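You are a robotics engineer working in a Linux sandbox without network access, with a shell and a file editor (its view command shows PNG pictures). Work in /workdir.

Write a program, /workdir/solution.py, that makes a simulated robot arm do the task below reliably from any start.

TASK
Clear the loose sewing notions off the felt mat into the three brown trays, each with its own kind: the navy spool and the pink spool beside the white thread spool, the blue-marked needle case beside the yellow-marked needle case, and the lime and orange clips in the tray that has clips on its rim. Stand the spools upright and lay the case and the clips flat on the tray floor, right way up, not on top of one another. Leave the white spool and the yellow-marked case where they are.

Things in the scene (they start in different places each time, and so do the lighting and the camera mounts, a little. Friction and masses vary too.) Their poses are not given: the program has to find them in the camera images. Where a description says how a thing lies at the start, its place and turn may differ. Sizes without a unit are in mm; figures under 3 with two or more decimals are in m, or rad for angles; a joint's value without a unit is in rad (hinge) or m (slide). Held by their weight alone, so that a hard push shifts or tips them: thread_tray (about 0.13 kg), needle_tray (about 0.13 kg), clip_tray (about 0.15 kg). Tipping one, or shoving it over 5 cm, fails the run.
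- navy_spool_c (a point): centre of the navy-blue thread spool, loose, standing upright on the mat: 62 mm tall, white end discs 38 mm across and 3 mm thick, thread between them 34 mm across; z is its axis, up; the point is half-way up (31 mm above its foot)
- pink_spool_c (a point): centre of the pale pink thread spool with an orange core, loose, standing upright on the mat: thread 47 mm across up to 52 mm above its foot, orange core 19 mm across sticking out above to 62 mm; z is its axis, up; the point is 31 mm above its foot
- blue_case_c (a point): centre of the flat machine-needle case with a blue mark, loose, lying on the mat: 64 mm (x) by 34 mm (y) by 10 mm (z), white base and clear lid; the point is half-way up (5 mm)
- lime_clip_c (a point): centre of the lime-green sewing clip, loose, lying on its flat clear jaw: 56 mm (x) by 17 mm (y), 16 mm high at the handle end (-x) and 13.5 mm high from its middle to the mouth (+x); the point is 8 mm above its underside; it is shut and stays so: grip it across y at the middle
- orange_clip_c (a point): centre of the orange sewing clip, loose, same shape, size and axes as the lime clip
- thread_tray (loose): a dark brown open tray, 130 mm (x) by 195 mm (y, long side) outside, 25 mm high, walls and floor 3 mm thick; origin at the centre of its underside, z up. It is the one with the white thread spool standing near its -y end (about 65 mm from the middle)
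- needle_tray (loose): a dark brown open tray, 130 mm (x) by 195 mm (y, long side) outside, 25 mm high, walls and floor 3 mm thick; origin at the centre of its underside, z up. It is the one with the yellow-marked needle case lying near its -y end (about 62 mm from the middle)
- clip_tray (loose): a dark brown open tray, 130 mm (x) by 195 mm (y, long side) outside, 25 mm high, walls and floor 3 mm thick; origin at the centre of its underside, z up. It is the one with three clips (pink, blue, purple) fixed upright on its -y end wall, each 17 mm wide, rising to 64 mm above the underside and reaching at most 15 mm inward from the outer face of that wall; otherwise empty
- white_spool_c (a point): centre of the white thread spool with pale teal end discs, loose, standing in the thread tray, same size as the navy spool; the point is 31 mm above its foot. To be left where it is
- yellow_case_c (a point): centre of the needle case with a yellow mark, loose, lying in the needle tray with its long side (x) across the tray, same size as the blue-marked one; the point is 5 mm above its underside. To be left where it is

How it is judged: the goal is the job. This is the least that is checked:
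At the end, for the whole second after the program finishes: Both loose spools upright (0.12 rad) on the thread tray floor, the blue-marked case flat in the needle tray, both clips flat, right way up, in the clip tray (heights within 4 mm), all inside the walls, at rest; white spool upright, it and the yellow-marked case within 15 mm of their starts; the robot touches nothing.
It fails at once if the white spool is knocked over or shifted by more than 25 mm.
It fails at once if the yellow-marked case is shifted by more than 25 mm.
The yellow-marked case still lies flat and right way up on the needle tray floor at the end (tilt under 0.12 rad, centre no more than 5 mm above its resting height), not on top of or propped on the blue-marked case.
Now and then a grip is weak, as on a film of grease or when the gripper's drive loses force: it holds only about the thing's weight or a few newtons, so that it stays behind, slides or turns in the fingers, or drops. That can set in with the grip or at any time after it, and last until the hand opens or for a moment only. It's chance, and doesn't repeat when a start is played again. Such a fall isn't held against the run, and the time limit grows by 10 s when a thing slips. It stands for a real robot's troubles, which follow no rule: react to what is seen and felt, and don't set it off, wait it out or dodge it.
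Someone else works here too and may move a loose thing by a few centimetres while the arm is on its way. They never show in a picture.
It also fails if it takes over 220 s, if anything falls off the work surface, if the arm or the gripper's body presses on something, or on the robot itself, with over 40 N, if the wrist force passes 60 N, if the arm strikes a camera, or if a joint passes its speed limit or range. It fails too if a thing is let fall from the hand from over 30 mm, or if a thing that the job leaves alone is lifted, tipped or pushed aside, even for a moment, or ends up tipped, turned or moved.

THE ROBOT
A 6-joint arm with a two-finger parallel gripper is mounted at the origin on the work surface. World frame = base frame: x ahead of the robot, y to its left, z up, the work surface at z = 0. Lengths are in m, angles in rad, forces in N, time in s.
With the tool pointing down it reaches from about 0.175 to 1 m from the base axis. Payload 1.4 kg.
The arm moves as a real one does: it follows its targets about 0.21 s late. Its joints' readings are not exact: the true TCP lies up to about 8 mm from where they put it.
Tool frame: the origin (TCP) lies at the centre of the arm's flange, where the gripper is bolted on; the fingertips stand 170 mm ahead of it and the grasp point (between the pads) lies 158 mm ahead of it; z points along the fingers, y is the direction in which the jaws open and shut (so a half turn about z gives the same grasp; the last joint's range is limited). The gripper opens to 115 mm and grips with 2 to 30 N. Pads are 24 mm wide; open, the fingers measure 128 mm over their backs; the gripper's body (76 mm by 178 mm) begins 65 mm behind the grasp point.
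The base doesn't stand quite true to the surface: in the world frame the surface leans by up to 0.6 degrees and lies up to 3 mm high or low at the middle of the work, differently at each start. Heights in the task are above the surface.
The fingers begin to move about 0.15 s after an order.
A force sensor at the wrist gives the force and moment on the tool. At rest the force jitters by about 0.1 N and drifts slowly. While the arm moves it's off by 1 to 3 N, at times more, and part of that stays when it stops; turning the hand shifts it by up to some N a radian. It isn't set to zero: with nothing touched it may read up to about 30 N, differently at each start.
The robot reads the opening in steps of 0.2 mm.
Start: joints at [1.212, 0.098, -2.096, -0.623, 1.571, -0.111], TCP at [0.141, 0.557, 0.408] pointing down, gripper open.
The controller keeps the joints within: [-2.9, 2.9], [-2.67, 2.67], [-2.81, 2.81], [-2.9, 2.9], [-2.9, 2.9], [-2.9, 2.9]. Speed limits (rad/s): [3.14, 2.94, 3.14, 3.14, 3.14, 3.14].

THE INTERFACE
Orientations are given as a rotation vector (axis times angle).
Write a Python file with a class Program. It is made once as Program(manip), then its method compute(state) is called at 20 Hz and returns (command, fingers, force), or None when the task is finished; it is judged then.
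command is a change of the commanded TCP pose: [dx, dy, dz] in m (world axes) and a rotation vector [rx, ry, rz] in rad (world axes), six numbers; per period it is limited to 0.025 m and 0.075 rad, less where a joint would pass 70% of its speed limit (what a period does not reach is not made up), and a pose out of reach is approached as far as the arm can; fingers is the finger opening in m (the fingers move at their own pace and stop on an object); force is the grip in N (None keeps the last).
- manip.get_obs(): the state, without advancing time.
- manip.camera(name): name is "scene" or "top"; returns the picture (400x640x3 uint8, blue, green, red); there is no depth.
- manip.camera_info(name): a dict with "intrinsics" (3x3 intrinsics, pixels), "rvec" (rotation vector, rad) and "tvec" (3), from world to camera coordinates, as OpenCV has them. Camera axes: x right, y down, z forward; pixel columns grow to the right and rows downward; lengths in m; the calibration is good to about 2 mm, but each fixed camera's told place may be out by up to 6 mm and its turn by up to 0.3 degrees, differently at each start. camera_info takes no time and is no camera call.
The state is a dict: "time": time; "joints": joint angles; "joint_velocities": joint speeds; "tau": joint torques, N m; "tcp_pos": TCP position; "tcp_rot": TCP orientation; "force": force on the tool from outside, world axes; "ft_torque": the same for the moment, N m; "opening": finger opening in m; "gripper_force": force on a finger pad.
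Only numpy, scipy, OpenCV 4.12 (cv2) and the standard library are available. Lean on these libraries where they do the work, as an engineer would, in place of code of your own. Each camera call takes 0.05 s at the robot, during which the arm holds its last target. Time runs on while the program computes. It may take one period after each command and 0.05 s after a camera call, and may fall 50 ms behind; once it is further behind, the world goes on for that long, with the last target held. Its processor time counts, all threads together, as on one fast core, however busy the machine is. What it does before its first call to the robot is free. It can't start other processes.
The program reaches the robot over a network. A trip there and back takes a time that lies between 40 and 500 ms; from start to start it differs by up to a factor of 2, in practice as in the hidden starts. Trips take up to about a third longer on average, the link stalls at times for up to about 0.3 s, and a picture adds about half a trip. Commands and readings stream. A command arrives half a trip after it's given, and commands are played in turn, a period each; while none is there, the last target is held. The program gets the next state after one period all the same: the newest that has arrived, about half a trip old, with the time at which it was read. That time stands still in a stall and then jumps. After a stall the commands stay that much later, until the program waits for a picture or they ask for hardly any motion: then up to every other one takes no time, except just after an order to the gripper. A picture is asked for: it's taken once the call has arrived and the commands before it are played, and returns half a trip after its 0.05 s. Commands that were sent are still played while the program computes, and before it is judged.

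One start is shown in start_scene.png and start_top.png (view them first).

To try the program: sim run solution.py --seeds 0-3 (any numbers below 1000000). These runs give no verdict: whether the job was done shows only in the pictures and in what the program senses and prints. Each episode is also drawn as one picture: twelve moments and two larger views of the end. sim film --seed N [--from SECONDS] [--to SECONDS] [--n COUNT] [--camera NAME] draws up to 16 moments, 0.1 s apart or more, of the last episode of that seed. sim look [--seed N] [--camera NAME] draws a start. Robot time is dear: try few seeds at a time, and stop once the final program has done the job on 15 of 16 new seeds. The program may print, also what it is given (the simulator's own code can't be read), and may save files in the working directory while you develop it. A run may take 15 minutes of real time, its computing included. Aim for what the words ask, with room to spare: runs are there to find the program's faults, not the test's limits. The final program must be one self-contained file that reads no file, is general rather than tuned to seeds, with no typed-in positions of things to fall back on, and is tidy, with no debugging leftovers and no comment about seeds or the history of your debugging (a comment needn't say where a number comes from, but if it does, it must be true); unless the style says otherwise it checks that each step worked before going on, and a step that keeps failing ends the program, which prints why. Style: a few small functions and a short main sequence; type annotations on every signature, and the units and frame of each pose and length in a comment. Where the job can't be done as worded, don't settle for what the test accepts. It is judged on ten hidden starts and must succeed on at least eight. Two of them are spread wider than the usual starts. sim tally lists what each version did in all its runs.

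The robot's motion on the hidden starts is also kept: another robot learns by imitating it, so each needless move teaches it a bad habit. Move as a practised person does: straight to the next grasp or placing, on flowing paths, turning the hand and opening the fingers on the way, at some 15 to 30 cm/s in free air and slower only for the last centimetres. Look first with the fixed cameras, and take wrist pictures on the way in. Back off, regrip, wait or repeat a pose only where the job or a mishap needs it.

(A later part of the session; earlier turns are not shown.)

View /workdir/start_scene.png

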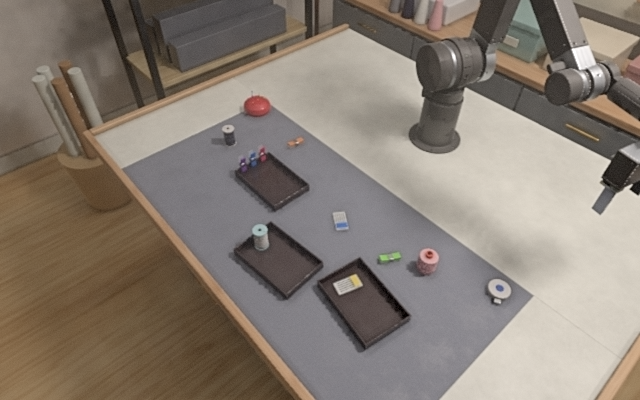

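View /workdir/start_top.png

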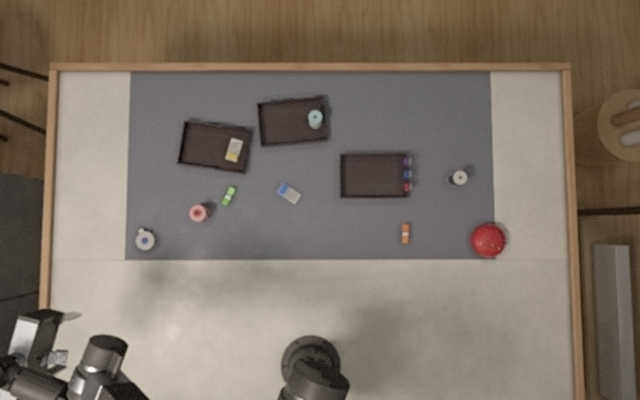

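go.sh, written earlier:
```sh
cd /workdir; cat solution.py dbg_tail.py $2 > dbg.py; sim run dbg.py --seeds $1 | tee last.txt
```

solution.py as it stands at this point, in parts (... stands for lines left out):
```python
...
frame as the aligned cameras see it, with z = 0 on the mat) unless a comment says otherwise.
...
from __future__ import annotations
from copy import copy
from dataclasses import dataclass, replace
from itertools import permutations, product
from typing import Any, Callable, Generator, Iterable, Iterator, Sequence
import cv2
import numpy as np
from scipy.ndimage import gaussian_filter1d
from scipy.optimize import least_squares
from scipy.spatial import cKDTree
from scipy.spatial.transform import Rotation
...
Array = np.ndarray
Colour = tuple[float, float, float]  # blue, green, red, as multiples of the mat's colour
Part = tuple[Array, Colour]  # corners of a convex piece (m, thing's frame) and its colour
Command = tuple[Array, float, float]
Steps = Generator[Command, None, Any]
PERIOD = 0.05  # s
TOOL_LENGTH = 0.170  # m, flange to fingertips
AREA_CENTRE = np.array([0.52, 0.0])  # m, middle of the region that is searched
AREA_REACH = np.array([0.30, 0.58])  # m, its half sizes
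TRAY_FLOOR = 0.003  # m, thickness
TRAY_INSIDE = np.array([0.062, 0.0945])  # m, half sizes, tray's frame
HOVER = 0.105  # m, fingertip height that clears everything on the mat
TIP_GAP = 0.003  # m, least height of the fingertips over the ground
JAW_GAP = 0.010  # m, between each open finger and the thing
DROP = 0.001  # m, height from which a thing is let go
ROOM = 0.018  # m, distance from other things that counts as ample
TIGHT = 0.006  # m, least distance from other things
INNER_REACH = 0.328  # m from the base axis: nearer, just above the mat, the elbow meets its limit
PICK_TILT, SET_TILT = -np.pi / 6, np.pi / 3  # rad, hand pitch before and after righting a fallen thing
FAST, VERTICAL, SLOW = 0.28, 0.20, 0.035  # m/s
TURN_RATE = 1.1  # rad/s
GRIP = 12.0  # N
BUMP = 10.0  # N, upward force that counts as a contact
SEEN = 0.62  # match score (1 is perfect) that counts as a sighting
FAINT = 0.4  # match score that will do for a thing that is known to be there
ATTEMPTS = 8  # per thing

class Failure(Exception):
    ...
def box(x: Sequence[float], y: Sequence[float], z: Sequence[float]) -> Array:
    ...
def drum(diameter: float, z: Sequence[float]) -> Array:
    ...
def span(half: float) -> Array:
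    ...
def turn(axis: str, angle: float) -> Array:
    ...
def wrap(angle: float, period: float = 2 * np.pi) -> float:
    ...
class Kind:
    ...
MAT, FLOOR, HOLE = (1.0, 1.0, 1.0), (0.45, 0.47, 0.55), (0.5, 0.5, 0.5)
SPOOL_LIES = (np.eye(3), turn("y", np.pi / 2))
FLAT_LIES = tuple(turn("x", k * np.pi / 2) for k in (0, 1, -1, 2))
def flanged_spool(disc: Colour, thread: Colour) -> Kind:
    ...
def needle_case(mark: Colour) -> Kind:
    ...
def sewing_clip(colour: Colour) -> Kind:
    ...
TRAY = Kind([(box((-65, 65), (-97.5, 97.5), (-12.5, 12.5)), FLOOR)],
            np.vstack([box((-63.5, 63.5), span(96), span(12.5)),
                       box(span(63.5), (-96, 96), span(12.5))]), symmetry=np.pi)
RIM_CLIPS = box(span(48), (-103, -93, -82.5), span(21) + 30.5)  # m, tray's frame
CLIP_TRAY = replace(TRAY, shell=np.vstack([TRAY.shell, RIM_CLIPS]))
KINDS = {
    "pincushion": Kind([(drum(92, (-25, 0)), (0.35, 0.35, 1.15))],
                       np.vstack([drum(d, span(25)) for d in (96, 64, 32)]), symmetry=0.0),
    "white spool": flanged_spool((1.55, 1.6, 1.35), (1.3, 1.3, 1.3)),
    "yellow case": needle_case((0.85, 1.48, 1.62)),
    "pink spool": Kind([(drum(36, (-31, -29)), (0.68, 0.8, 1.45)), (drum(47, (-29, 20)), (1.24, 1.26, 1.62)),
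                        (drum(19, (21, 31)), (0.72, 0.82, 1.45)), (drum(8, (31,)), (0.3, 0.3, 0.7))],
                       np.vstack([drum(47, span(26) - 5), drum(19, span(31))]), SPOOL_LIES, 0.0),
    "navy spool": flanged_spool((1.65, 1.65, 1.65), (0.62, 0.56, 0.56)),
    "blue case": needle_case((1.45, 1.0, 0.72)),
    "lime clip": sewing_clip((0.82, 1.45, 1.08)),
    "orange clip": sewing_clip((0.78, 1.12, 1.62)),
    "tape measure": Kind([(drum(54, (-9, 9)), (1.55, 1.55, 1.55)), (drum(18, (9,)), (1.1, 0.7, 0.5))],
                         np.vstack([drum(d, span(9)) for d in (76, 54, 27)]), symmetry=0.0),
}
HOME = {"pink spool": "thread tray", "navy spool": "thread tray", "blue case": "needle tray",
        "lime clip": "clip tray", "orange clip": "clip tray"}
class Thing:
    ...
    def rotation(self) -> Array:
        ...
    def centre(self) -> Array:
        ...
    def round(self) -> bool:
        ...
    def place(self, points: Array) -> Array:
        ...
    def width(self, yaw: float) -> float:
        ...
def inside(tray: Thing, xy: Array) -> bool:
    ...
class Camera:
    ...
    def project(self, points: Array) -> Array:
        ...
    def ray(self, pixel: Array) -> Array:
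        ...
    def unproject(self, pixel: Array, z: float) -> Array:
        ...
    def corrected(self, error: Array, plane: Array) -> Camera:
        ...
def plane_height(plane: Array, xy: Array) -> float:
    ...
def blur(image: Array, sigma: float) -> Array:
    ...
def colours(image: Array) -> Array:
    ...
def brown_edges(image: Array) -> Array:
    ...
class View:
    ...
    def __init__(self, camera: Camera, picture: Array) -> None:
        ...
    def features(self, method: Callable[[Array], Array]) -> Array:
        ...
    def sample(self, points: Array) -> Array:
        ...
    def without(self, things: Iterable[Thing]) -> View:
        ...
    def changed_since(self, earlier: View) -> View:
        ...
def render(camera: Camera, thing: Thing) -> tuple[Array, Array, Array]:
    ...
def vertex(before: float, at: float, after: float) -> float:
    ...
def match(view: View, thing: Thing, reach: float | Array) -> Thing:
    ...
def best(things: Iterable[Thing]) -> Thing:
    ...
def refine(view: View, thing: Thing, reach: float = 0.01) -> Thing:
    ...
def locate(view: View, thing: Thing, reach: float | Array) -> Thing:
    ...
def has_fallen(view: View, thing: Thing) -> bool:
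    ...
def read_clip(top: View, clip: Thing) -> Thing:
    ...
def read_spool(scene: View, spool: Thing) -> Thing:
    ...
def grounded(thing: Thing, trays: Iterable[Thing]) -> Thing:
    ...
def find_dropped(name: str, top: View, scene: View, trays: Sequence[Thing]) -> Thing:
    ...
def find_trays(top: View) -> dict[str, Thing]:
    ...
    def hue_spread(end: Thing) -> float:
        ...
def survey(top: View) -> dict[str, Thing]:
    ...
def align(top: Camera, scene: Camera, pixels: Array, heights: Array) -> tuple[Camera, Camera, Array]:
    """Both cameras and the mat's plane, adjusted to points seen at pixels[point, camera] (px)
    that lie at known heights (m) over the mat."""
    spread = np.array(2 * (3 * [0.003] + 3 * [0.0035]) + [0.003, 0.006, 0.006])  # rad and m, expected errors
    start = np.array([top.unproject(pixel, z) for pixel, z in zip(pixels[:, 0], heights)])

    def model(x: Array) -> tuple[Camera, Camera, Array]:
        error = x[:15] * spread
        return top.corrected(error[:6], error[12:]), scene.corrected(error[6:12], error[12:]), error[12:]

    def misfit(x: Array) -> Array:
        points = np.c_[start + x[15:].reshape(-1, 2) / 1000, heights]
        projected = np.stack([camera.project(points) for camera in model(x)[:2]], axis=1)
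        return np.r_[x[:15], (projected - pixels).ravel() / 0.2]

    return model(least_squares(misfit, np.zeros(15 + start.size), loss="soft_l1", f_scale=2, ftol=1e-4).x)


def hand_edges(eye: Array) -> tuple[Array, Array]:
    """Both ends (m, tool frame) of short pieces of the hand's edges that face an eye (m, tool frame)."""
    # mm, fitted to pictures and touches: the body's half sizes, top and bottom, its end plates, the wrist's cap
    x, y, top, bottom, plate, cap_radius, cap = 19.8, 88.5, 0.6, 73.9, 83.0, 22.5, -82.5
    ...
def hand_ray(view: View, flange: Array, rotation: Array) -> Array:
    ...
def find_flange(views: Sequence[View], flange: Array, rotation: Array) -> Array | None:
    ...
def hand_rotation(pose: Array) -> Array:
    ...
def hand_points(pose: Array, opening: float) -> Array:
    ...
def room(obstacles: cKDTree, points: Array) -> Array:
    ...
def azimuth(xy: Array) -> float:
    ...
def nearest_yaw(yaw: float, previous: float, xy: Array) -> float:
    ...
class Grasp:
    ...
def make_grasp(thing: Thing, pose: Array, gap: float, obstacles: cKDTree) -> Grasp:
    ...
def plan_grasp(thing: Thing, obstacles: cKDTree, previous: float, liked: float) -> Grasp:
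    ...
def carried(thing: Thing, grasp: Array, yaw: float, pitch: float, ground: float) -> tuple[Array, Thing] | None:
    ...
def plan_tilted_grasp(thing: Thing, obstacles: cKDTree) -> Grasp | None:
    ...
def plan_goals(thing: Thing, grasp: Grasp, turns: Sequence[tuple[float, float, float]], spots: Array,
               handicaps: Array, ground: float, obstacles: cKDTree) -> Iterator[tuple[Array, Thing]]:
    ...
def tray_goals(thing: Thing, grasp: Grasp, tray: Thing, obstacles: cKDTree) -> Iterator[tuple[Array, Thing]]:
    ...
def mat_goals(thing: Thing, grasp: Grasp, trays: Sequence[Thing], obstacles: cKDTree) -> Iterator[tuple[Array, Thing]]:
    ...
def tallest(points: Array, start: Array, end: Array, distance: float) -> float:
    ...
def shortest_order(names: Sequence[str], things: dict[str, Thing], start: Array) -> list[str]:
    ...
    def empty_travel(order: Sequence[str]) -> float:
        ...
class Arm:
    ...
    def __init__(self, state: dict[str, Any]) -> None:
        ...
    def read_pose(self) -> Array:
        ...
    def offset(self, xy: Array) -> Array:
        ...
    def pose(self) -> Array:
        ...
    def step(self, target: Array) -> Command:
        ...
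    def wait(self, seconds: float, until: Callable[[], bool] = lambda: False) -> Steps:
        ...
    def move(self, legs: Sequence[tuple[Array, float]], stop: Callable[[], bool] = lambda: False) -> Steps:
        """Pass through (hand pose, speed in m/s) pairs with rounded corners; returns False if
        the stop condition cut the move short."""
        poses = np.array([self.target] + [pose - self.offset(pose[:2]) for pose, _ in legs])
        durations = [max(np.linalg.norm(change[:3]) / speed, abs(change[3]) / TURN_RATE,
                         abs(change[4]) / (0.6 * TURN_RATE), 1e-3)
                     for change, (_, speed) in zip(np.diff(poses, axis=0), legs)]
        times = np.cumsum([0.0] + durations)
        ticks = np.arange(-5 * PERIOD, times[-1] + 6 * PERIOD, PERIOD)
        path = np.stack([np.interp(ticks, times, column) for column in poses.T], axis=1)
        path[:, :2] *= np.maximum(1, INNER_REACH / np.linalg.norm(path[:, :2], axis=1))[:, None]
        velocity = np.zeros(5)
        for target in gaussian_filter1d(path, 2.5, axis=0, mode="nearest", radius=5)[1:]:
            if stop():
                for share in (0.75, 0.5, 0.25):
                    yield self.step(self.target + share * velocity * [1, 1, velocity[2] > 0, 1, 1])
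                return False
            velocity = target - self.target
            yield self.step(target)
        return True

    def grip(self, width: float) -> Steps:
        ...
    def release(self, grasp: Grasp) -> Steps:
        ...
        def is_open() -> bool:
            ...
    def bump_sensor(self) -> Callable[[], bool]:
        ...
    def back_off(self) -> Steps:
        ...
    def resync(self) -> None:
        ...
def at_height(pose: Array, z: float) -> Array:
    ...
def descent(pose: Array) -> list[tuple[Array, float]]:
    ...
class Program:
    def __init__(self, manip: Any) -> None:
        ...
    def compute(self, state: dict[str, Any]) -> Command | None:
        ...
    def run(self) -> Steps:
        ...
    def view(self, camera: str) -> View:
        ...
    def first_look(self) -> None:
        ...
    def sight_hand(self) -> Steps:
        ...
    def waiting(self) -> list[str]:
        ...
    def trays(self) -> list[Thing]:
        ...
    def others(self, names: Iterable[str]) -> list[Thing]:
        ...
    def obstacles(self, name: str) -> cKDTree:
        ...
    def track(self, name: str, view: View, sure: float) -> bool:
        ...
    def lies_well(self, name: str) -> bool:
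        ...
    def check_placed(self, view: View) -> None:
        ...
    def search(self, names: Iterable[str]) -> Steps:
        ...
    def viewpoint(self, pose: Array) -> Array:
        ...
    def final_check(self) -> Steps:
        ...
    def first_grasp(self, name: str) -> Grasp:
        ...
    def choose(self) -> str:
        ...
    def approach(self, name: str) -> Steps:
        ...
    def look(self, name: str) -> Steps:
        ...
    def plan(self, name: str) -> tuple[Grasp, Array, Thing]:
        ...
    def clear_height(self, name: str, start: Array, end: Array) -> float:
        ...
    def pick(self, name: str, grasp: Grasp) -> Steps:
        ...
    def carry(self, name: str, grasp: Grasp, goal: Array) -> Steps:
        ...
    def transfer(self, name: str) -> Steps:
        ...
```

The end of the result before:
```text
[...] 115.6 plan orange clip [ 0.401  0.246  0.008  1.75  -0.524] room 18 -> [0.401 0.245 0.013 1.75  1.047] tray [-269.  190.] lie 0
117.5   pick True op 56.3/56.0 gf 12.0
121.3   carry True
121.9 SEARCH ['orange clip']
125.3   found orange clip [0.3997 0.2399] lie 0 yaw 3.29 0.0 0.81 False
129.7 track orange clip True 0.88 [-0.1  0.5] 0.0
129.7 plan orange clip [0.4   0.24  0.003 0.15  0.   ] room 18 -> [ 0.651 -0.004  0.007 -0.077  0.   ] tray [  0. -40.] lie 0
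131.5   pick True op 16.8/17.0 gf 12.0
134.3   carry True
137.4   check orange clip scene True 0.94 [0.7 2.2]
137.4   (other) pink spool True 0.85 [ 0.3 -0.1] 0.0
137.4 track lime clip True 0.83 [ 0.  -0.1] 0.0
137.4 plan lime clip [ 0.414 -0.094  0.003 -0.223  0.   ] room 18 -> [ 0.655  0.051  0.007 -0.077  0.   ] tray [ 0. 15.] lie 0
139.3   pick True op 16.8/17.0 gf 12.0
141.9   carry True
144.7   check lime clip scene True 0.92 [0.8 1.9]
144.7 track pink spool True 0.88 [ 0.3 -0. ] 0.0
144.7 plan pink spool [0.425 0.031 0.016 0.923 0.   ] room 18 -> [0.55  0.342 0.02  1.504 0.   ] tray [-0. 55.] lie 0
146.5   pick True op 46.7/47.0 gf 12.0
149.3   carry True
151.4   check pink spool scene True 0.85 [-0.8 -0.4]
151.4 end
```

```bash
cd /workdir; cat > t16.py <<'E'
import solution as S,pickle,glob,sys
from solution import *
np.set_printoptions(precision=1,suppress=True,linewidth=200)
def tri(cams,us):
    A=[np.eye(3)-np.outer(d,d) for d in (c.ray(u) for c,u in zip(cams,us))]
    p=np.linalg.solve(sum(A),sum(a@c.C if 0 else a@c.eye for a,c in zip(A,cams))); return p,np.linalg.norm(A[0]@(p-cams[0].eye))*2
al=S.align; Z=[];Mi=[];PL=[]
def al2(t,s,px,h):
    a,b,pl=al(t,s,px,h); r=[tri((a,b),u) for u in px]
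    Z.append([1000*(p[2]-z) for (p,_),z in zip(r,h)]); Mi.append([1000*m for _,m in r]); PL.append(pl*1000); print(np.array(Z[-1]),np.array(Mi[-1]),PL[-1]); return a,b,pl
S.align=al2
for f in sorted(glob.glob('data/p0*.pkl')):
    d=pickle.load(open(f,'rb'))
    class M:
        def camera(s,n): return d[n][0]
        def camera_info(s,n): return d[n+'_info']
        def get_obs(s): return d['state']
    Program(M()).first_look()
print(list(HOME),'\n',np.mean(Z,0),np.std(Z,0),np.mean(Mi,0),np.mean(PL,0),np.std(PL,0))
E
python3 t16.py
cat > exp2.py <<'E'

_Q=Program
class Program(_Q):
    def __init__(s,m):
        super().__init__(m); s.rng=np.random.default_rng(s.id); s.drop=set(s.rng.permutation(list(HOME))[:3])
    def carry(s,name,grasp,goal):
        g=super().carry(name,grasp,goal); k=-1
        frac=s.rng.uniform(.2,1.0); D=np.linalg.norm(goal[:2]-grasp.pose[:2]); do=name in s.drop; s.drop.discard(name)
        while True:
            try: c=next(g)
            except StopIteration as e: return e.value
            if do and k<0 and np.linalg.norm(s.arm.pose[:2]-grasp.pose[:2])>frac*D: k=0; s.say('DROP',name,round(frac,2),s.arm.pose)
            if 0<=k<4: k+=1; c=(c[0],grasp.width+.004,c[2])
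            yield c
E
bash go.sh 20 exp2.py; grep -v other last.log
```

```text
[-0.6 -0.6 -0.   0.9 -0.   0.7 -0.2] [0.4 0.5 0.1 1.5 0.8 0.1 0.8] [1.6 3.3 5.4]
[-1.3 -0.5  2.6 -0.1 -0.7  0.1  0.5] [0.9 0.5 0.5 0.5 1.  0.2 0.1] [-0.6 -1.7 -1.4]
[-0.   0.   0.6 -1.7 -0.1  0.6 -0.1] [0.4 1.9 0.5 1.8 0.1 0.  0.1] [0.4 3.5 6.7]
[-1.1 -0.7  0.4 -0.   0.3  1.3 -0.2] [0.  0.6 0.  2.1 0.6 0.9 1.1] [0.6 3.9 5.6]
[-0.5 -0.4  1.9 -0.4 -1.3  1.   0.1] [0.3 0.1 0.1 0.7 0.8 0.6 0. ] [ 1.3 -2.5 -2.8]
[-0.5 -1.1  0.6 -1.5  0.3  1.1  0.8] [0.6 0.1 0.  0.1 1.4 0.5 0.2] [-0.3 15.  -0.9]
[-0.5  2.5  0.3 -1.5 -3.4 -0.3  3. ] [0.5 0.1 0.2 1.2 0.2 0.1 0.5] [-0.6  1.3 -4.9]
[-0.2  0.9  0.2 -0.2 -0.9  0.5 -0.4] [0.2 0.4 0.3 0.6 0.9 0.2 0.2] [ 0.1 -0.6  0.3]
[ 0.1 -0.1 -0.1 -1.2  0.8 -0.6  1.1] [0.2 0.1 1.3 1.7 1.2 0.6 0.8] [0.5 1.5 0.1]
[-1.  -1.9  0.   0.9  0.   1.1  0.7] [0.2 1.  0.2 1.  1.6 0.2 0.3] [0.3 9.  3. ]
[-3.   0.9  0.8 -1.  -0.5  0.7  1.5] [1.1 0.8 0.9 0.3 0.1 0.9 0.2] [-0.8  4.4 -2.9]
[-0.4 -0.2  0.7 -0.9 -0.3  0.9  0.1] [0.5 0.3 0.8 0.2 0.6 0.1 0.1] [-0.  14.9 -4.8]
[-1.  -0.4  0.7 -0.3  0.1  0.7  0.3] [0.6 0.5 0.2 0.2 1.1 0.2 0.6] [ 0.  -0.4  6.1]
[-1.1  0.   1.4 -0.2 -1.1 -0.1  1.2] [0.1 0.5 0.1 0.8 0.8 0.5 0.9] [1.3 2.8 3.1]
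[-3.5 -1.3  0.4 15.5 -1.6  0.6  1.7] [ 1.7  1.3  0.4 11.3  0.1  1.2  1. ] [-2.1  8.  -4.1]
[-0.5  0.8  0.5 -1.5 -0.8  0.1  1.1] [0.1 0.3 0.  0.7 1.  0.2 0.4] [-0.2  5.4  8.1]
['pink spool', 'navy spool', 'blue case', 'lime clip', 'orange clip'] 
 [-0.9 -0.1  0.7  0.4 -0.6  0.5  0.7] [1.  1.  0.7 4.  1.  0.5 0.9] [0.5 0.6 0.4 1.5 0.8 0.4 0.4] [0.1 4.2 1. ] [0.9 5.1 4.3]
seed 20: stopped at 38.50 s: the force at the wrist passed 60 N (38.5 s, 2.08 s of it while the program computed)
  peaks (forces smoothed over 0.04 s; joint_speed as a share of its limit): {'wrist_N': 61.46, 'joint_speed': 0.55}; upsets: ['navy_spool was moved 26 mm at 3.3 s']
  printed:
    id 119307
    The orange clip slipped out of the fingers.
    The lime clip slipped out of the fingers.
seed 20 drawn, picture: /workdir/pics/film_43_20.png
1 run
== 119307
0.6 first {'needle': 0.96, 'yellow': 0.88, 'thread': 0.85, 'white ': 0.87, 'clip t': 0.8, 'pincus': 0.9, 'pink s': 0.86, 'navy s': 0.81, 'blue c': 0.91, 'lime c': 0.79, 'orange': 0.86, 'tape m': 0.79} [-0.      0.0112 -0.0074]
4.7 hand [-3.3 -5.  -5.5] [-0.   0.8  0.9]
4.7 track orange clip True 0.64 [1.6 0.1] 0.0
4.7 plan orange clip [0.476 0.332 0.003 2.102 0.   ] room 18 -> [ 0.685 -0.085  0.007 -0.068  0.   ] tray [  0. -40.] lie 0
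6.6   pick True op 16.8/17.0 gf 12.0
8.9 DROP orange clip 0.81 [ 0.6477 -0.0104  0.089   0.3202  0.    ]
9.7   carry False
9.7 SEARCH ['orange clip']
13.3   found orange clip [ 0.6765 -0.0277] lie 0 yaw 3.99 0.003 0.97 True
16.0 track lime clip True 0.79 [0. 0.] 0.0
16.0 plan lime clip [ 0.436  0.054  0.003 -1.225  0.   ] room 18 -> [ 0.7   -0.086  0.007 -0.068  0.   ] tray [ 15. -40.] lie 0
17.8   pick True op 16.8/17.0 gf 12.0
19.1 DROP lime clip 0.57 [ 0.5893 -0.027   0.089  -0.5533  0.    ]
19.9   carry False
19.9 SEARCH ['lime clip']
23.5   found lime clip [ 0.5875 -0.0372] lie 0 yaw 2.05 0.0 0.78 False
27.1 hand [-4.  -6.8 -8.4] [0.2 0.1 0.9]
27.1   check orange clip scene True 0.93 [1.  0.9]
27.1 track lime clip True 0.78 [0. 0.] 0.0
27.1 plan lime clip [ 0.588 -0.037  0.003 -1.092  0.   ] room 12 -> [ 0.7   -0.086  0.007 -0.068  0.   ] tray [ 15. -40.] lie 0
29.0   pick True op 16.8/17.0 gf 12.0
31.5   carry True
34.5   check lime clip scene True 0.85 [3.6 2.9]
34.5 track pink spool True 0.63 [0.7 2.4] 0.0
34.5 plan pink spool [ 0.547 -0.129  0.016  1.157  0.   ] room 18 -> [ 0.584 -0.294  0.02   1.582  0.   ] tray [  0. -10.] lie 0
36.4   pick True op 46.9/46.8 gf 11.9
37.7 DROP pink spool 0.98 [ 0.5836 -0.2915  0.0793  1.5744  0.    ]
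```

```bash
cd /workdir; python3 - <<'E'
s=open('solution.py').read()
def rep(a,b):
    global s
    assert s.count(a)==1,(s.count(a),a); s=s.replace(a,b)
rep('''    return model(least_squares(misfit, np.zeros(15 + start.size), loss="soft_l1", f_scale=2, ftol=1e-4).x)
''','''    x = np.zeros(15 + start.size)
    for loss in ("soft_l1", "cauchy"):
        x = least_squares(misfit, x, loss=loss, f_scale=3, ftol=1e-4).x
    return model(x)
''')
rep('''                for share in (0.75, 0.5, 0.25):
                    yield self.step(self.target + share * velocity * [1, 1, velocity[2] > 0, 1, 1])
''','''                velocity[2] = 0.016 if velocity[2] < -0.002 else max(velocity[2], 0)  # undo what is still under way
                for share in (0.9, 0.7, 0.5, 0.25):
                    yield self.step(self.target + share * velocity)
''')
rep("TURN_RATE = 1.1","TURN_RATE = 1.25")
open('solution.py','w').write(s)
E
python3 t16.py | tail -5; sed -n '/^# -* choosing/,$p' solution.py
```

```text
[-1.1  0.   1.4 -0.2 -1.1 -0.1  1.2] [0.1 0.5 0.1 0.8 0.8 0.5 0.9] [1.3 2.8 3.1]
[-1.1  0.   0.3 20.5 -2.   1.1  0.9] [ 0.2  0.3  0.3 15.7  0.4  0.2  0.2] [-0.3  6.2 -1. ]
[-0.5  0.8  0.5 -1.5 -0.8  0.1  1.1] [0.1 0.3 0.  0.7 1.  0.2 0.4] [-0.2  5.4  8.1]
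['pink spool', 'navy spool', 'blue case', 'lime clip', 'orange clip'] 
 [-0.8 -0.1  0.7  0.7 -0.6  0.6  0.6] [0.7 0.9 0.7 5.2 1.  0.5 0.8] [0.4 0.5 0.4 1.8 0.8 0.3 0.4] [0.2 4.2 1.2] [0.7 5.1 4.1]
# ---------------------------------------------------------------- choosing poses

def hand_rotation(pose: Array) -> Array:
    return turn("z", pose[3]) @ turn("y", pose[4]) @ np.diag([1.0, -1.0, -1.0])


def hand_points(pose: Array, opening: float) -> Array:
    """Points (m) on the fingers, opened to opening (m), and on the underside of the body."""
    middle = 500 * opening + 3.5  # mm
    local = np.vstack([box((-12, 0, 12), (-middle, middle), (0, -12, -30, -55)),
                       box((-20, 20), np.linspace(-89, 89, 9), (-88,)), box((-62, -40), (-14, 14), (-80,))])
    return local @ hand_rotation(pose).T + pose[:3]


def room(obstacles: cKDTree, points: Array) -> Array:
    """Least distance (m), up to ROOM, from each set of points (m) to an obstacle."""
    return np.minimum(ROOM, obstacles.query(points, distance_upper_bound=ROOM)[0].min(axis=-1))


def azimuth(xy: Array) -> float:
    return float(np.arctan2(xy[1], xy[0]))


def nearest_yaw(yaw: float, previous: float, xy: Array) -> float:
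    """Yaw or its half turn (rad): the one nearer the previous yaw that the last joint allows at xy (m)."""
    options = previous + wrap(yaw - previous, np.pi) + np.pi * np.arange(-2, 3)
    allowed = options[abs(options - azimuth(xy)) < 2.5]
    return allowed[np.argmin(abs(allowed - previous))]


@dataclass(frozen=True)
class Grasp:
    pose: Array  # hand pose
    width: float  # m, of the thing between the jaws
    opening: float  # m, on the way in and out
    room: float  # m, between the open hand and other things


def make_grasp(thing: Thing, pose: Array, gap: float, obstacles: cKDTree) -> Grasp:
    """The grasp at a hand pose, with a gap (m) between each open finger and the thing."""
    width = thing.width(pose[3])
    return Grasp(pose, width, width + 2 * gap, float(room(obstacles, hand_points(pose, width + 2 * gap))))


def plan_grasp(thing: Thing, obstacles: cKDTree, previous: float, liked: float) -> Grasp:
    """A grasp from above. previous (rad) is the hand's yaw before, liked (rad) the best one for a spool."""
    if thing.round:  # yaw (rad), slide along the pads (m), handicap (m)
        options = [(liked + angle, 0.0, 0.002 * abs(angle)) for angle in np.arange(-6, 6) * np.pi / 12]
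    else:
        options = [(thing.yaw, slide, 0.2 * abs(slide)) for slide in (0.0, -0.014, 0.014)]
        options += [(thing.yaw + np.pi / 2, slide, 0.007 + 0.2 * abs(slide)) for slide in (0.0, -0.009, 0.009)]
    height = thing.ground + (0.016 if thing.round else TIP_GAP)
    rated = []
    for (yaw, slide, handicap), gap in product(options, (JAW_GAP, 0.006)):
        xy = thing.xy + slide * turn("z", yaw)[:2, 0]
        grasp = make_grasp(thing, np.array([*xy, height, nearest_yaw(yaw, previous, xy), 0.0]), gap, obstacles)
        rated.append((min(grasp.room, gap + 0.003) - handicap, grasp))
    return max(rated, key=lambda entry: entry[0])[1]


def carried(thing: Thing, grasp: Array, yaw: float, pitch: float, ground: float) -> tuple[Array, Thing] | None:
    """Hand pose and thing when the thing, gripped at the hand pose grasp, is set down at xy = 0
    on ground (m) with the hand at yaw and pitch (rad); None if it could not rest so."""
    change = hand_rotation(np.array([0, 0, 0, yaw, pitch])) @ hand_rotation(grasp).T
    for lie, resting in enumerate(thing.kind.lies):
        spin = change @ thing.rotation @ resting.T
        if spin[2, 2] > 0.9:
            placed = Thing(thing.kind, np.zeros(2), azimuth(spin[:2, 0]), lie, ground)
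            tip = placed.centre + change @ (grasp[:3] - thing.centre) + [0, 0, DROP]
            lowest = ground + TIP_GAP + 0.012 * abs(np.sin(pitch))
            return np.array([*tip[:2], max(tip[2], lowest), yaw, pitch]), placed
    return None


def plan_tilted_grasp(thing: Thing, obstacles: cKDTree) -> Grasp | None:
    """A grasp of a fallen thing from which a quarter turn of the hand brings it nearer to upright."""
    depth = min(0.010, (thing.centre[2] - thing.ground - 0.008) / np.cos(PICK_TILT))
    grasps = []
    for k in range(4):
        sideways = wrap(thing.yaw + k * np.pi / 2 - azimuth(thing.xy))
        pose = np.array([*thing.centre, azimuth(thing.xy) + sideways, PICK_TILT])
        pose[:3] += depth * hand_rotation(pose)[:, 2]
        result = carried(thing, pose, pose[3], SET_TILT, 0.0)
        if result and result[1].lie in ((1, 2) if thing.lie == 3 else (0,)) and abs(sideways) < 2.1:
            grasps.append(make_grasp(thing, pose, JAW_GAP, obstacles))
    grasps = [grasp for grasp in grasps if grasp.room > 2 * TIGHT and np.linalg.norm(thing.xy) > 0.42]
    return max(grasps, key=lambda grasp: grasp.room, default=None)


def plan_goals(thing: Thing, grasp: Grasp, turns: Sequence[tuple[float, float, float]], spots: Array,
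               handicaps: Array, ground: float, obstacles: cKDTree) -> Iterator[tuple[Array, Thing]]:
    """Hand poses that set the gripped thing down, best first, each with the thing as it then lies.
    turns are the hand's (yaw, pitch, handicap), spots (m) the thing's xy; handicaps (m) count against room."""
    rated = []
    for yaw, pitch, handicap in turns:
        pose, placed = carried(thing, grasp.pose, yaw, pitch, ground)
        shell = placed.place(thing.kind.shell)
        points = np.vstack([hand_points(pose, grasp.opening), shell[shell[:, 2] < ground + 0.004]])
        rooms = room(obstacles, points + np.pad(spots, ((0, 0), (0, 1)))[:, None])
        rated += [(space - handicap - cost, xy, pose, placed)
                  for space, cost, xy in zip(rooms, handicaps, spots) if space > TIGHT]
    for _, xy, pose, placed in sorted(rated, key=lambda entry: -entry[0]):
        yield pose + [*xy, 0, 0, 0], replace(placed, xy=xy)


def tray_goals(thing: Thing, grasp: Grasp, tray: Thing, obstacles: cKDTree) -> Iterator[tuple[Array, Thing]]:
    """Places in a tray, by preference on its middle line, near its -y end, flat things lying across it."""
    yaw = tray.yaw + (np.pi / 2 if thing.round else grasp.pose[3] - thing.yaw)
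    turns = [(nearest_yaw(yaw + angle, grasp.pose[3], tray.xy), 0.0, 0.004 * angle) for angle in (0, np.pi / 2)]
    spots = box(np.arange(-30, 31, 15), np.arange(-50, 71, 5), (0,))  # tray's frame
    handicaps = 0.08 * abs(spots[:, 0]) + 0.03 * spots[:, 1]
    return plan_goals(thing, grasp, turns, tray.place(spots)[:, :2], handicaps, TRAY_FLOOR, obstacles)


def mat_goals(thing: Thing, grasp: Grasp, trays: Sequence[Thing], obstacles: cKDTree) -> Iterator[tuple[Array, Thing]]:
    """Free places on the mat near a fallen thing; a tilted hand sets it down a quarter turn further."""
    spots = np.array([radius * turn("z", angle)[:2, 0] for radius in np.arange(0.44, 0.63, 0.03)
                      for angle in np.arange(-0.7, 0.71, 0.05)])
    free = cKDTree(obstacles.data[:, :2]).query(spots)[0] > 0.055
    spots = spots[free & [not any(inside(tray, spot) for tray in trays) for spot in spots]]
    for spot in sorted(spots, key=lambda spot: np.linalg.norm(spot - thing.xy))[:40]:
        pitch, angles = (SET_TILT, np.arange(-2, 3) * 0.6) if grasp.pose[4] else (0.0, np.arange(-3, 4) * 0.7)
        turns = [(yaw, pitch, 0.001 * abs(yaw - grasp.pose[3])) for yaw in azimuth(spot) + angles]
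        for goal, placed in plan_goals(thing, grasp, turns, spot[None], np.zeros(1), 0.0, obstacles):
            if room(obstacles, hand_points(goal, grasp.opening)) >= ROOM and (
                    placed.lie == 0 or plan_tilted_grasp(placed, obstacles)):
                yield goal, placed


def tallest(points: Array, start: Array, end: Array, distance: float) -> float:
    """Height (m) of the highest of the points (m) within a distance (m) of the line between two poses."""
    way = end[:2] - start[:2]
    along = np.clip((points[:, :2] - start[:2]) @ way / max(way @ way, 1e-9), 0, 1)
    near = np.linalg.norm(points[:, :2] - start[:2] - along[:, None] * way, axis=1) < distance
    return points[near, 2].max(initial=0.0)


def shortest_order(names: Sequence[str], things: dict[str, Thing], start: Array) -> list[str]:
    """The names in the order that makes the shortest trip from start (m)."""
    def empty_travel(order: Sequence[str]) -> float:
        origins = [start[:2]] + [things[HOME[name]].xy for name in order]
        return sum(np.linalg.norm(things[name].xy - origin) for name, origin in zip(order, origins))

    return list(min(permutations(names), key=empty_travel))


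# ---------------------------------------------------------------- moving the arm

class Arm:
    """Turns hand poses in the mat frame into a stream of commands."""

    def __init__(self, state: dict[str, Any]) -> None:
        self.state = state
        self.opening = float(state["opening"])  # m, as ordered
        self.plane = np.zeros(3)  # the mat in the world frame, see plane_height
        self.sightings: list[tuple[Array, Array]] = []  # m: xy, and seen minus read position there
        self.target = self.read_pose()  # last hand pose ordered, in the arm's own frame

    def read_pose(self) -> Array:
        """The hand pose as read, in the arm's own frame."""
        rotation = Rotation.from_rotvec(self.state["tcp_rot"]).as_matrix()
        yaw = np.arctan2(rotation[0, 1], -rotation[1, 1])
        return np.array([*(self.state["tcp_pos"] + TOOL_LENGTH * rotation[:, 2]), yaw, np.arcsin(-rotation[2, 0])])

    def offset(self, xy: Array) -> Array:
        """What to add to a hand pose near xy (m) to get from the arm's frame to the mat frame."""
        shift = np.zeros(3)
        if self.sightings:
            places, shifts = map(np.array, zip(*self.sightings))
            shift = np.average(shifts, axis=0, weights=1 / (0.04 + ((places - xy) ** 2).sum(axis=1)))
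        return np.array([*shift[:2], shift[2] - plane_height(self.plane, xy), 0, 0])

    @property
    def pose(self) -> Array:
        return self.target + self.offset(self.target[:2])

    def step(self, target: Array) -> Command:
        """The command that leads to a hand pose in the arm's own frame."""
        old, new = hand_rotation(self.target), hand_rotation(target)
        shift = target[:3] - self.target[:3] - TOOL_LENGTH * (new[:, 2] - old[:, 2])
        self.target = target
        return np.r_[shift, Rotation.from_matrix(new @ old.T).as_rotvec()], self.opening, GRIP

    def wait(self, seconds: float, until: Callable[[], bool] = lambda: False) -> Steps:
        """Hold still; returns whether the condition came true in time."""
        for _ in range(round(seconds / PERIOD)):
            if until():
                return True
            yield self.step(self.target)
        return until()

    def move(self, legs: Sequence[tuple[Array, float]], stop: Callable[[], bool] = lambda: False) -> Steps:
        """Pass through (hand pose, speed in m/s) pairs with rounded corners; returns False if
        the stop condition cut the move short."""
        poses = np.array([self.target] + [pose - self.offset(pose[:2]) for pose, _ in legs])
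        durations = [max(np.linalg.norm(change[:3]) / speed, abs(change[3]) / TURN_RATE,
                         abs(change[4]) / (0.6 * TURN_RATE), 1e-3)
                     for change, (_, speed) in zip(np.diff(poses, axis=0), legs)]
        times = np.cumsum([0.0] + durations)
        ticks = np.arange(-5 * PERIOD, times[-1] + 6 * PERIOD, PERIOD)
        path = np.stack([np.interp(ticks, times, column) for column in poses.T], axis=1)
        path[:, :2] *= np.maximum(1, INNER_REACH / np.linalg.norm(path[:, :2], axis=1))[:, None]
        velocity = np.zeros(5)
        for target in gaussian_filter1d(path, 2.5, axis=0, mode="nearest", radius=5)[1:]:
            if stop():
                velocity[2] = 0.016 if velocity[2] < -0.002 else max(velocity[2], 0)  # undo what is still under way
                for share in (0.9, 0.7, 0.5, 0.25):
                    yield self.step(self.target + share * velocity)
                return False
            velocity = target - self.target
            yield self.step(target)
        return True

    def grip(self, width: float) -> Steps:
        """Close the fingers; returns whether they hold something of this width (m)."""
        self.opening = 0.0
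        yield from self.wait(0.4)
        yield from self.wait(1.1, lambda: self.state["opening"] < width - 0.008 or (
            self.state["gripper_force"] > 0.7 * GRIP and self.state["opening"] < width + 0.008))
        return abs(self.state["opening"] - width) < 0.006 and self.state["gripper_force"] > 0.5 * GRIP

    def release(self, grasp: Grasp) -> Steps:
        """Open the fingers once the arm has caught up; returns whether the thing was between them till then."""
        openings = []

        def is_open() -> bool:
            openings.append(self.state["opening"])
            return openings[-1] > grasp.width + 0.002

        yield from self.wait(0.1)
        self.opening = grasp.opening
        if not (yield from self.wait(3.0, is_open)):
            raise Failure("the fingers do not open")
        return min(openings) > 0.6 * grasp.width

    def bump_sensor(self) -> Callable[[], bool]:
        """A test for being pushed up harder than now."""
        rest = self.state["force"][2]
        return lambda: self.state["force"][2] - rest > BUMP

    def back_off(self) -> Steps:
        """Take the pressure off after a contact."""
        gap = self.read_pose()[2] + 0.001 - self.target[2]
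        count = int(abs(gap) / 0.012) + 1
        for _ in range(count):
            yield self.step(self.target + [0, 0, gap / count, 0, 0])
        yield from self.wait(0.4)

    def resync(self) -> None:
        """Take over the pose of the resting arm if it fell short of what was ordered."""
        error = self.read_pose() - self.target
        error[3] = wrap(error[3])
        if np.abs(self.state["joint_velocities"]).max() < 0.02 and np.linalg.norm(error[:3]) > 0.004:
            self.target = self.target + error


def at_height(pose: Array, z: float) -> Array:
    """The hand pose moved to height z (m)."""
    return np.array([pose[0], pose[1], z, pose[3], pose[4]])


def descent(pose: Array) -> list[tuple[Array, float]]:
    """Legs that come straight down to a hand pose, slowly at the end."""
    return [(at_height(pose, pose[2] + 0.008), VERTICAL), (pose, SLOW)]


# ---------------------------------------------------------------- the job

class Program:
    def __init__(self, manip: Any) -> None:
        self.manip = manip
        self.arm = Arm(manip.get_obs())
        self.cameras: dict[str, Camera] = {}
        self.background: View | None = None  # the first top view, less the things to be moved
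        self.things: dict[str, Thing] = {}
        self.placed: set[str] = set()  # set down in their trays
        self.checked: set[str] = set()  # and seen to lie well there
        self.attempts = dict.fromkeys(HOME, 0)
        self.searched: set[str] = set()  # found by the last search and not touched since
        self.steps = self.run()

    def compute(self, state: dict[str, Any]) -> Command | None:
        self.arm.state = state
        try:
            return next(self.steps, None)
        except Failure as failure:
            print(f"Giving up: {failure}.")
            return None

    def run(self) -> Steps:
        """The main sequence."""
        self.first_look()
        while len(self.checked) < len(HOME):
            if len(self.placed) == len(HOME):
                yield from self.final_check()
                continue
            name = self.choose()
            self.attempts[name] += 1
            if self.attempts[name] > ATTEMPTS:
                raise Failure(f"the {name} is not in its tray after {ATTEMPTS} attempts")
            if (yield from self.approach(name)):
                yield from self.transfer(name)
        print("All five things are in their trays.")

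    # -- looking

    def view(self, camera: str) -> View:
        view = View(self.cameras[camera], self.manip.camera(camera))
        self.arm.state = self.manip.get_obs()
        return view

    def first_look(self) -> None:
        """Find everything and align the cameras on it."""
        for name in ("top", "scene"):
            info = self.manip.camera_info(name)
            rotation = Rotation.from_rotvec(np.ravel(info["rvec"])).as_matrix()
            self.cameras[name] = Camera(info["intrinsics"] @ rotation, -rotation.T @ np.ravel(info["tvec"]))
        top, scene = self.view("top"), self.view("scene")
        things = survey(top)
        self.background = top.without(things[name] for name in HOME)
        pairs = [(things[name], refine(scene, things[name], 0.03)) for name in (*HOME, "white spool", "yellow case")]
        pairs = [pair for pair in pairs if pair[1].score > FAINT]
        if len(pairs) < 4:
            raise Failure("too few things show in both cameras to align them")
        pixels = np.array([(top.camera.project(a.centre), scene.camera.project(b.centre)) for a, b in pairs])
        self.cameras["top"], self.cameras["scene"], self.arm.plane = align(
            top.camera, scene.camera, pixels, np.array([a.centre[2] for a, _ in pairs]))
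        for name, thing in things.items():
            xy = self.cameras["top"].unproject(top.camera.project(thing.centre), thing.centre[2])
            self.things[name] = replace(thing, xy=xy)

    def sight_hand(self) -> Steps:
        """Note how far the hand is seen from where the arm reads it; returns the views used."""
        arm = self.arm
        for _ in range(4):
            yield from arm.wait(0.25)
            views = {camera: self.view(camera) for camera in ("top", "scene")}
            arm.resync()
            read, rotation = np.array(arm.state["tcp_pos"]), Rotation.from_rotvec(arm.state["tcp_rot"]).as_matrix()
            seen = find_flange(list(views.values()), read + arm.offset(read[:2])[:3], rotation)
            if seen is not None:
                arm.sightings.append((read[:2], seen - read + [0, 0, plane_height(arm.plane, read[:2])]))
            if arm.sightings:
                return views
            yield from arm.move([(arm.pose - [0, 0, 0, np.copysign(0.5, arm.pose[3] - azimuth(arm.pose)), 0], FAST)])
        raise Failure("the cameras do not agree on where the hand is")

    def waiting(self) -> list[str]:
        return [name for name in HOME if name not in self.placed]

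    def trays(self) -> list[Thing]:
        return [thing for name, thing in self.things.items() if name not in KINDS]

    def others(self, names: Iterable[str]) -> list[Thing]:
        """All but the trays and the named things."""
        return [thing for name, thing in self.things.items() if name in KINDS and name not in names]

    def obstacles(self, name: str) -> cKDTree:
        """Points (m) on everything but the named thing."""
        return cKDTree(np.vstack([thing.place(thing.kind.shell)
                                  for other, thing in self.things.items() if other != name]), balanced_tree=False)

    def track(self, name: str, view: View, sure: float) -> bool:
        """Follow a thing that may have been shifted, if its new place scores over sure; returns whether it shows."""
        old, view = self.things[name], view.without(self.others([name]))
        if old.lie and old.kind.symmetry:  # a fallen clip or case shows too poorly in one picture
            return True
        new = match(view, old, 0.07)
        if np.linalg.norm(new.xy - old.xy) < 0.004 and new.score > FAINT:
            self.things[name] = new if new.score > sure else old
            return True
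        new = locate(view, old, 0.07)
        if new.score < sure or has_fallen(view, new):
            return False
        self.things[name] = grounded(replace(new, yaw=old.yaw + wrap(new.yaw - old.yaw, np.pi)) if old.lie else new,
                                     self.trays())
        return True

    def lies_well(self, name: str) -> bool:
        """Whether a thing is right way up in its tray, clear of the walls and its neighbours."""
        thing = self.things[name]
        return (thing.lie == 0 and inside(self.things[HOME[name]], thing.xy)
                and room(self.obstacles(name), thing.place(thing.kind.shell)) > 0.004)

    def check_placed(self, view: View) -> None:
        """Tick off the placed things that show upright where they were put."""
        for name in sorted(self.placed - self.checked):
            thing, clear = self.things[name], view.without(self.others([name]))
            seen = refine(clear, thing)
            if seen.score > SEEN and not has_fallen(clear, seen):
                self.things[name] = seen
                if self.lies_well(name):
                    self.checked.add(name)

    def search(self, names: Iterable[str]) -> Steps:
        """Draw the hand back out of the cameras' way and find things that may lie anywhere, anyhow."""
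        here = self.arm.pose
        xy = np.array([0.19, np.copysign(max(abs(here[1]), 0.28), here[1])])
        aside = np.array([*xy, 0.14, nearest_yaw(0.0, here[3], xy), 0.0])
        yield from self.arm.move([(at_height(here, max(here[2], HOVER)), VERTICAL), (aside, FAST)])
        names = sorted(names)
        top, scene = (self.view(camera).without(self.others(names)) for camera in ("top", "scene"))
        top = top.changed_since(self.background)
        self.arm.resync()
        for name in names:
            self.things[name] = find_dropped(name, top, scene, self.trays())
            top = top.without([self.things[name]])
        self.searched = set(names)
        for name in names:
            for group in (self.placed, self.checked):
                (group.add if self.lies_well(name) else group.discard)(name)

    def viewpoint(self, pose: Array) -> Array:
        """A hand pose above the given one that doesn't hide the spot from the scene camera."""
        away = pose[:2] - self.cameras["scene"].eye[:2]
        return np.array([*(pose[:2] + 0.025 * away / np.linalg.norm(away)), HOVER, pose[3], pose[4]])

    def final_check(self) -> Steps:
        here = self.arm.pose
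        yield from self.arm.move([(at_height(here, 0.075), VERTICAL), (self.viewpoint(here) + [0, 0, 0.03, 0, 0], FAST)])
        for camera in ("scene", "top"):
            if self.placed - self.checked:
                self.check_placed(self.view(camera))
        if self.placed - self.checked:
            yield from self.search(self.placed - self.checked)

    # -- handling

    def first_grasp(self, name: str) -> Grasp:
        """The grasp to head for; a spool's is turned so that the scene camera sees between the fingers."""
        thing = self.things[name]
        sight = azimuth(self.cameras["scene"].eye[:2] - thing.xy)
        return plan_grasp(thing, self.obstacles(name), self.arm.pose[3] / 2, sight + 0.2)

    def choose(self) -> str:
        """The thing to take next: one that has given trouble, or else the next on the shortest trip,
        provided that the fingers have room."""
        order = shortest_order(self.waiting(), self.things, self.arm.pose)
        order.sort(key=lambda name: self.attempts[name] == 0)
        return next((name for name in order if self.first_grasp(name).room > 1.5 * TIGHT), order[0])

    def approach(self, name: str) -> Steps:
        """Go over a thing, setting the fingers on the way, and look at it again; returns whether it shows."""
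        arm, thing = self.arm, self.things[name]
        grasp = (thing.lie and plan_tilted_grasp(thing, self.obstacles(name))) or self.first_grasp(name)
        hover = self.viewpoint(grasp.pose)
        rise = [(at_height(arm.pose, HOVER - 0.01), VERTICAL)] if arm.pose[2] < HOVER - 0.02 else []
        for command in arm.move([*rise, (hover, FAST)]):
            if arm.pose[2] > HOVER - 0.02:
                arm.opening = grasp.opening
            yield command
        return (yield from self.look(name))

    def look(self, name: str) -> Steps:
        """From the viewpoint, make sure of the hand's place, the thing and what is in its tray."""
        arm, views = self.arm, {}
        if arm.pose[4] == 0 and all(np.linalg.norm(xy - arm.pose[:2]) > 0.3 for xy, _ in arm.sightings):
            views = yield from self.sight_hand()
        neighbours = {other for other in self.placed if HOME[other] == HOME[name]}
        for camera in ("scene", "top"):
            if camera not in views and (camera == "scene" or neighbours - self.checked):
                views[camera] = self.view(camera)
            if camera in views:
                self.check_placed(views[camera])
        doubtful = neighbours - self.checked
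        for other in self.waiting():
            if other != name and np.linalg.norm(self.things[other].xy - arm.pose[:2]) < 0.2:
                self.track(other, views["scene"], SEEN + 0.15)
        if not self.track(name, views["scene"], SEEN) and name not in self.searched:
            doubtful.add(name)
        self.searched.discard(name)
        if doubtful:
            yield from self.search(doubtful)
        return not doubtful

    def plan(self, name: str) -> tuple[Grasp, Array, Thing]:
        """Grasp, hand pose for letting go, and the thing there: in its tray if it is upright,
        else turned towards upright on the mat, or laid where that can be done."""
        thing, obstacles, yaw = self.things[name], self.obstacles(name), self.arm.pose[3]
        grasp = (thing.lie and plan_tilted_grasp(thing, obstacles)) or plan_grasp(thing, obstacles, yaw, yaw)
        if grasp.room < TIGHT:
            raise Failure(f"there is no room for the fingers around the {name}")
        if thing.lie == 0:
            goal = next(tray_goals(thing, grasp, self.things[HOME[name]], obstacles), None)
        else:
            goal = next(mat_goals(thing, grasp, self.trays(), obstacles), None)
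        if goal is None:
            raise Failure(f"there is no free place for the {name}")
        return grasp, *goal

    def clear_height(self, name: str, start: Array, end: Array) -> float:
        """Height (m) that passes over all but the named thing between two poses, with a wider
        berth for things that someone may yet shift."""
        heights = [tallest(thing.place(thing.kind.shell), start, end, 0.09 if other in self.waiting() else 0.052)
                   for other, thing in self.things.items() if other != name]
        return max(*heights, 0.015) + 0.022

    def pick(self, name: str, grasp: Grasp) -> Steps:
        """Come down from the viewpoint and grip; returns whether the hold is firm."""
        arm, thing = self.arm, self.things[name]
        arm.opening = grasp.opening
        height = max(self.clear_height(name, arm.pose, grasp.pose), 2 * thing.centre[2] + 0.025, 0.06)
        if not (yield from arm.move([(at_height(grasp.pose, height), VERTICAL), *descent(grasp.pose)],
                                    arm.bump_sensor())):
            yield from arm.back_off()
        if (yield from arm.grip(grasp.width)):
            return True
        if abs(arm.state["opening"] - grasp.width) > 0.004:
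            return False
        print(f"The grip on the {name} is weak; taking hold again.")
        yield from arm.release(grasp)
        yield from arm.wait(0.2)
        return (yield from arm.grip(grasp.width))

    def carry(self, name: str, grasp: Grasp, goal: Array) -> Steps:
        """Take the gripped thing to the hand pose goal; returns whether it stayed in the fingers."""
        arm = self.arm
        lift = self.clear_height(name, grasp.pose, goal) + grasp.pose[2] - self.things[name].ground
        height = max(lift, HOVER - 0.02) if goal[4] else lift
        legs = [(at_height(grasp.pose, height), VERTICAL), (at_height(goal, height), FAST), *descent(goal)]
        return (yield from arm.move(legs, lambda: arm.state["opening"] < 0.6 * grasp.width))

    def transfer(self, name: str) -> Steps:
        """Move a thing one stage on, starting from the viewpoint above it."""
        arm = self.arm
        grasp, goal, placed = self.plan(name)
        if not (yield from self.pick(name, grasp)):
            print(f"No hold on the {name}.")
            yield from arm.release(grasp)
            yield from self.search([name])
        elif (yield from self.carry(name, grasp, goal)) and (yield from arm.release(grasp)):
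            self.things[name] = placed
            if self.lies_well(name):
                self.placed.add(name)
            elif goal[4] and placed.lie == 0 and not placed.round:  # it may have been turned the wrong way
                yield from self.search([name])
        else:
            print(f"The {name} slipped out of the fingers.")
            left_behind = np.linalg.norm(arm.read_pose()[:2] - grasp.pose[:2]) < 0.015
            if not left_behind:
                self.checked.clear()
                yield from self.search([name])
```

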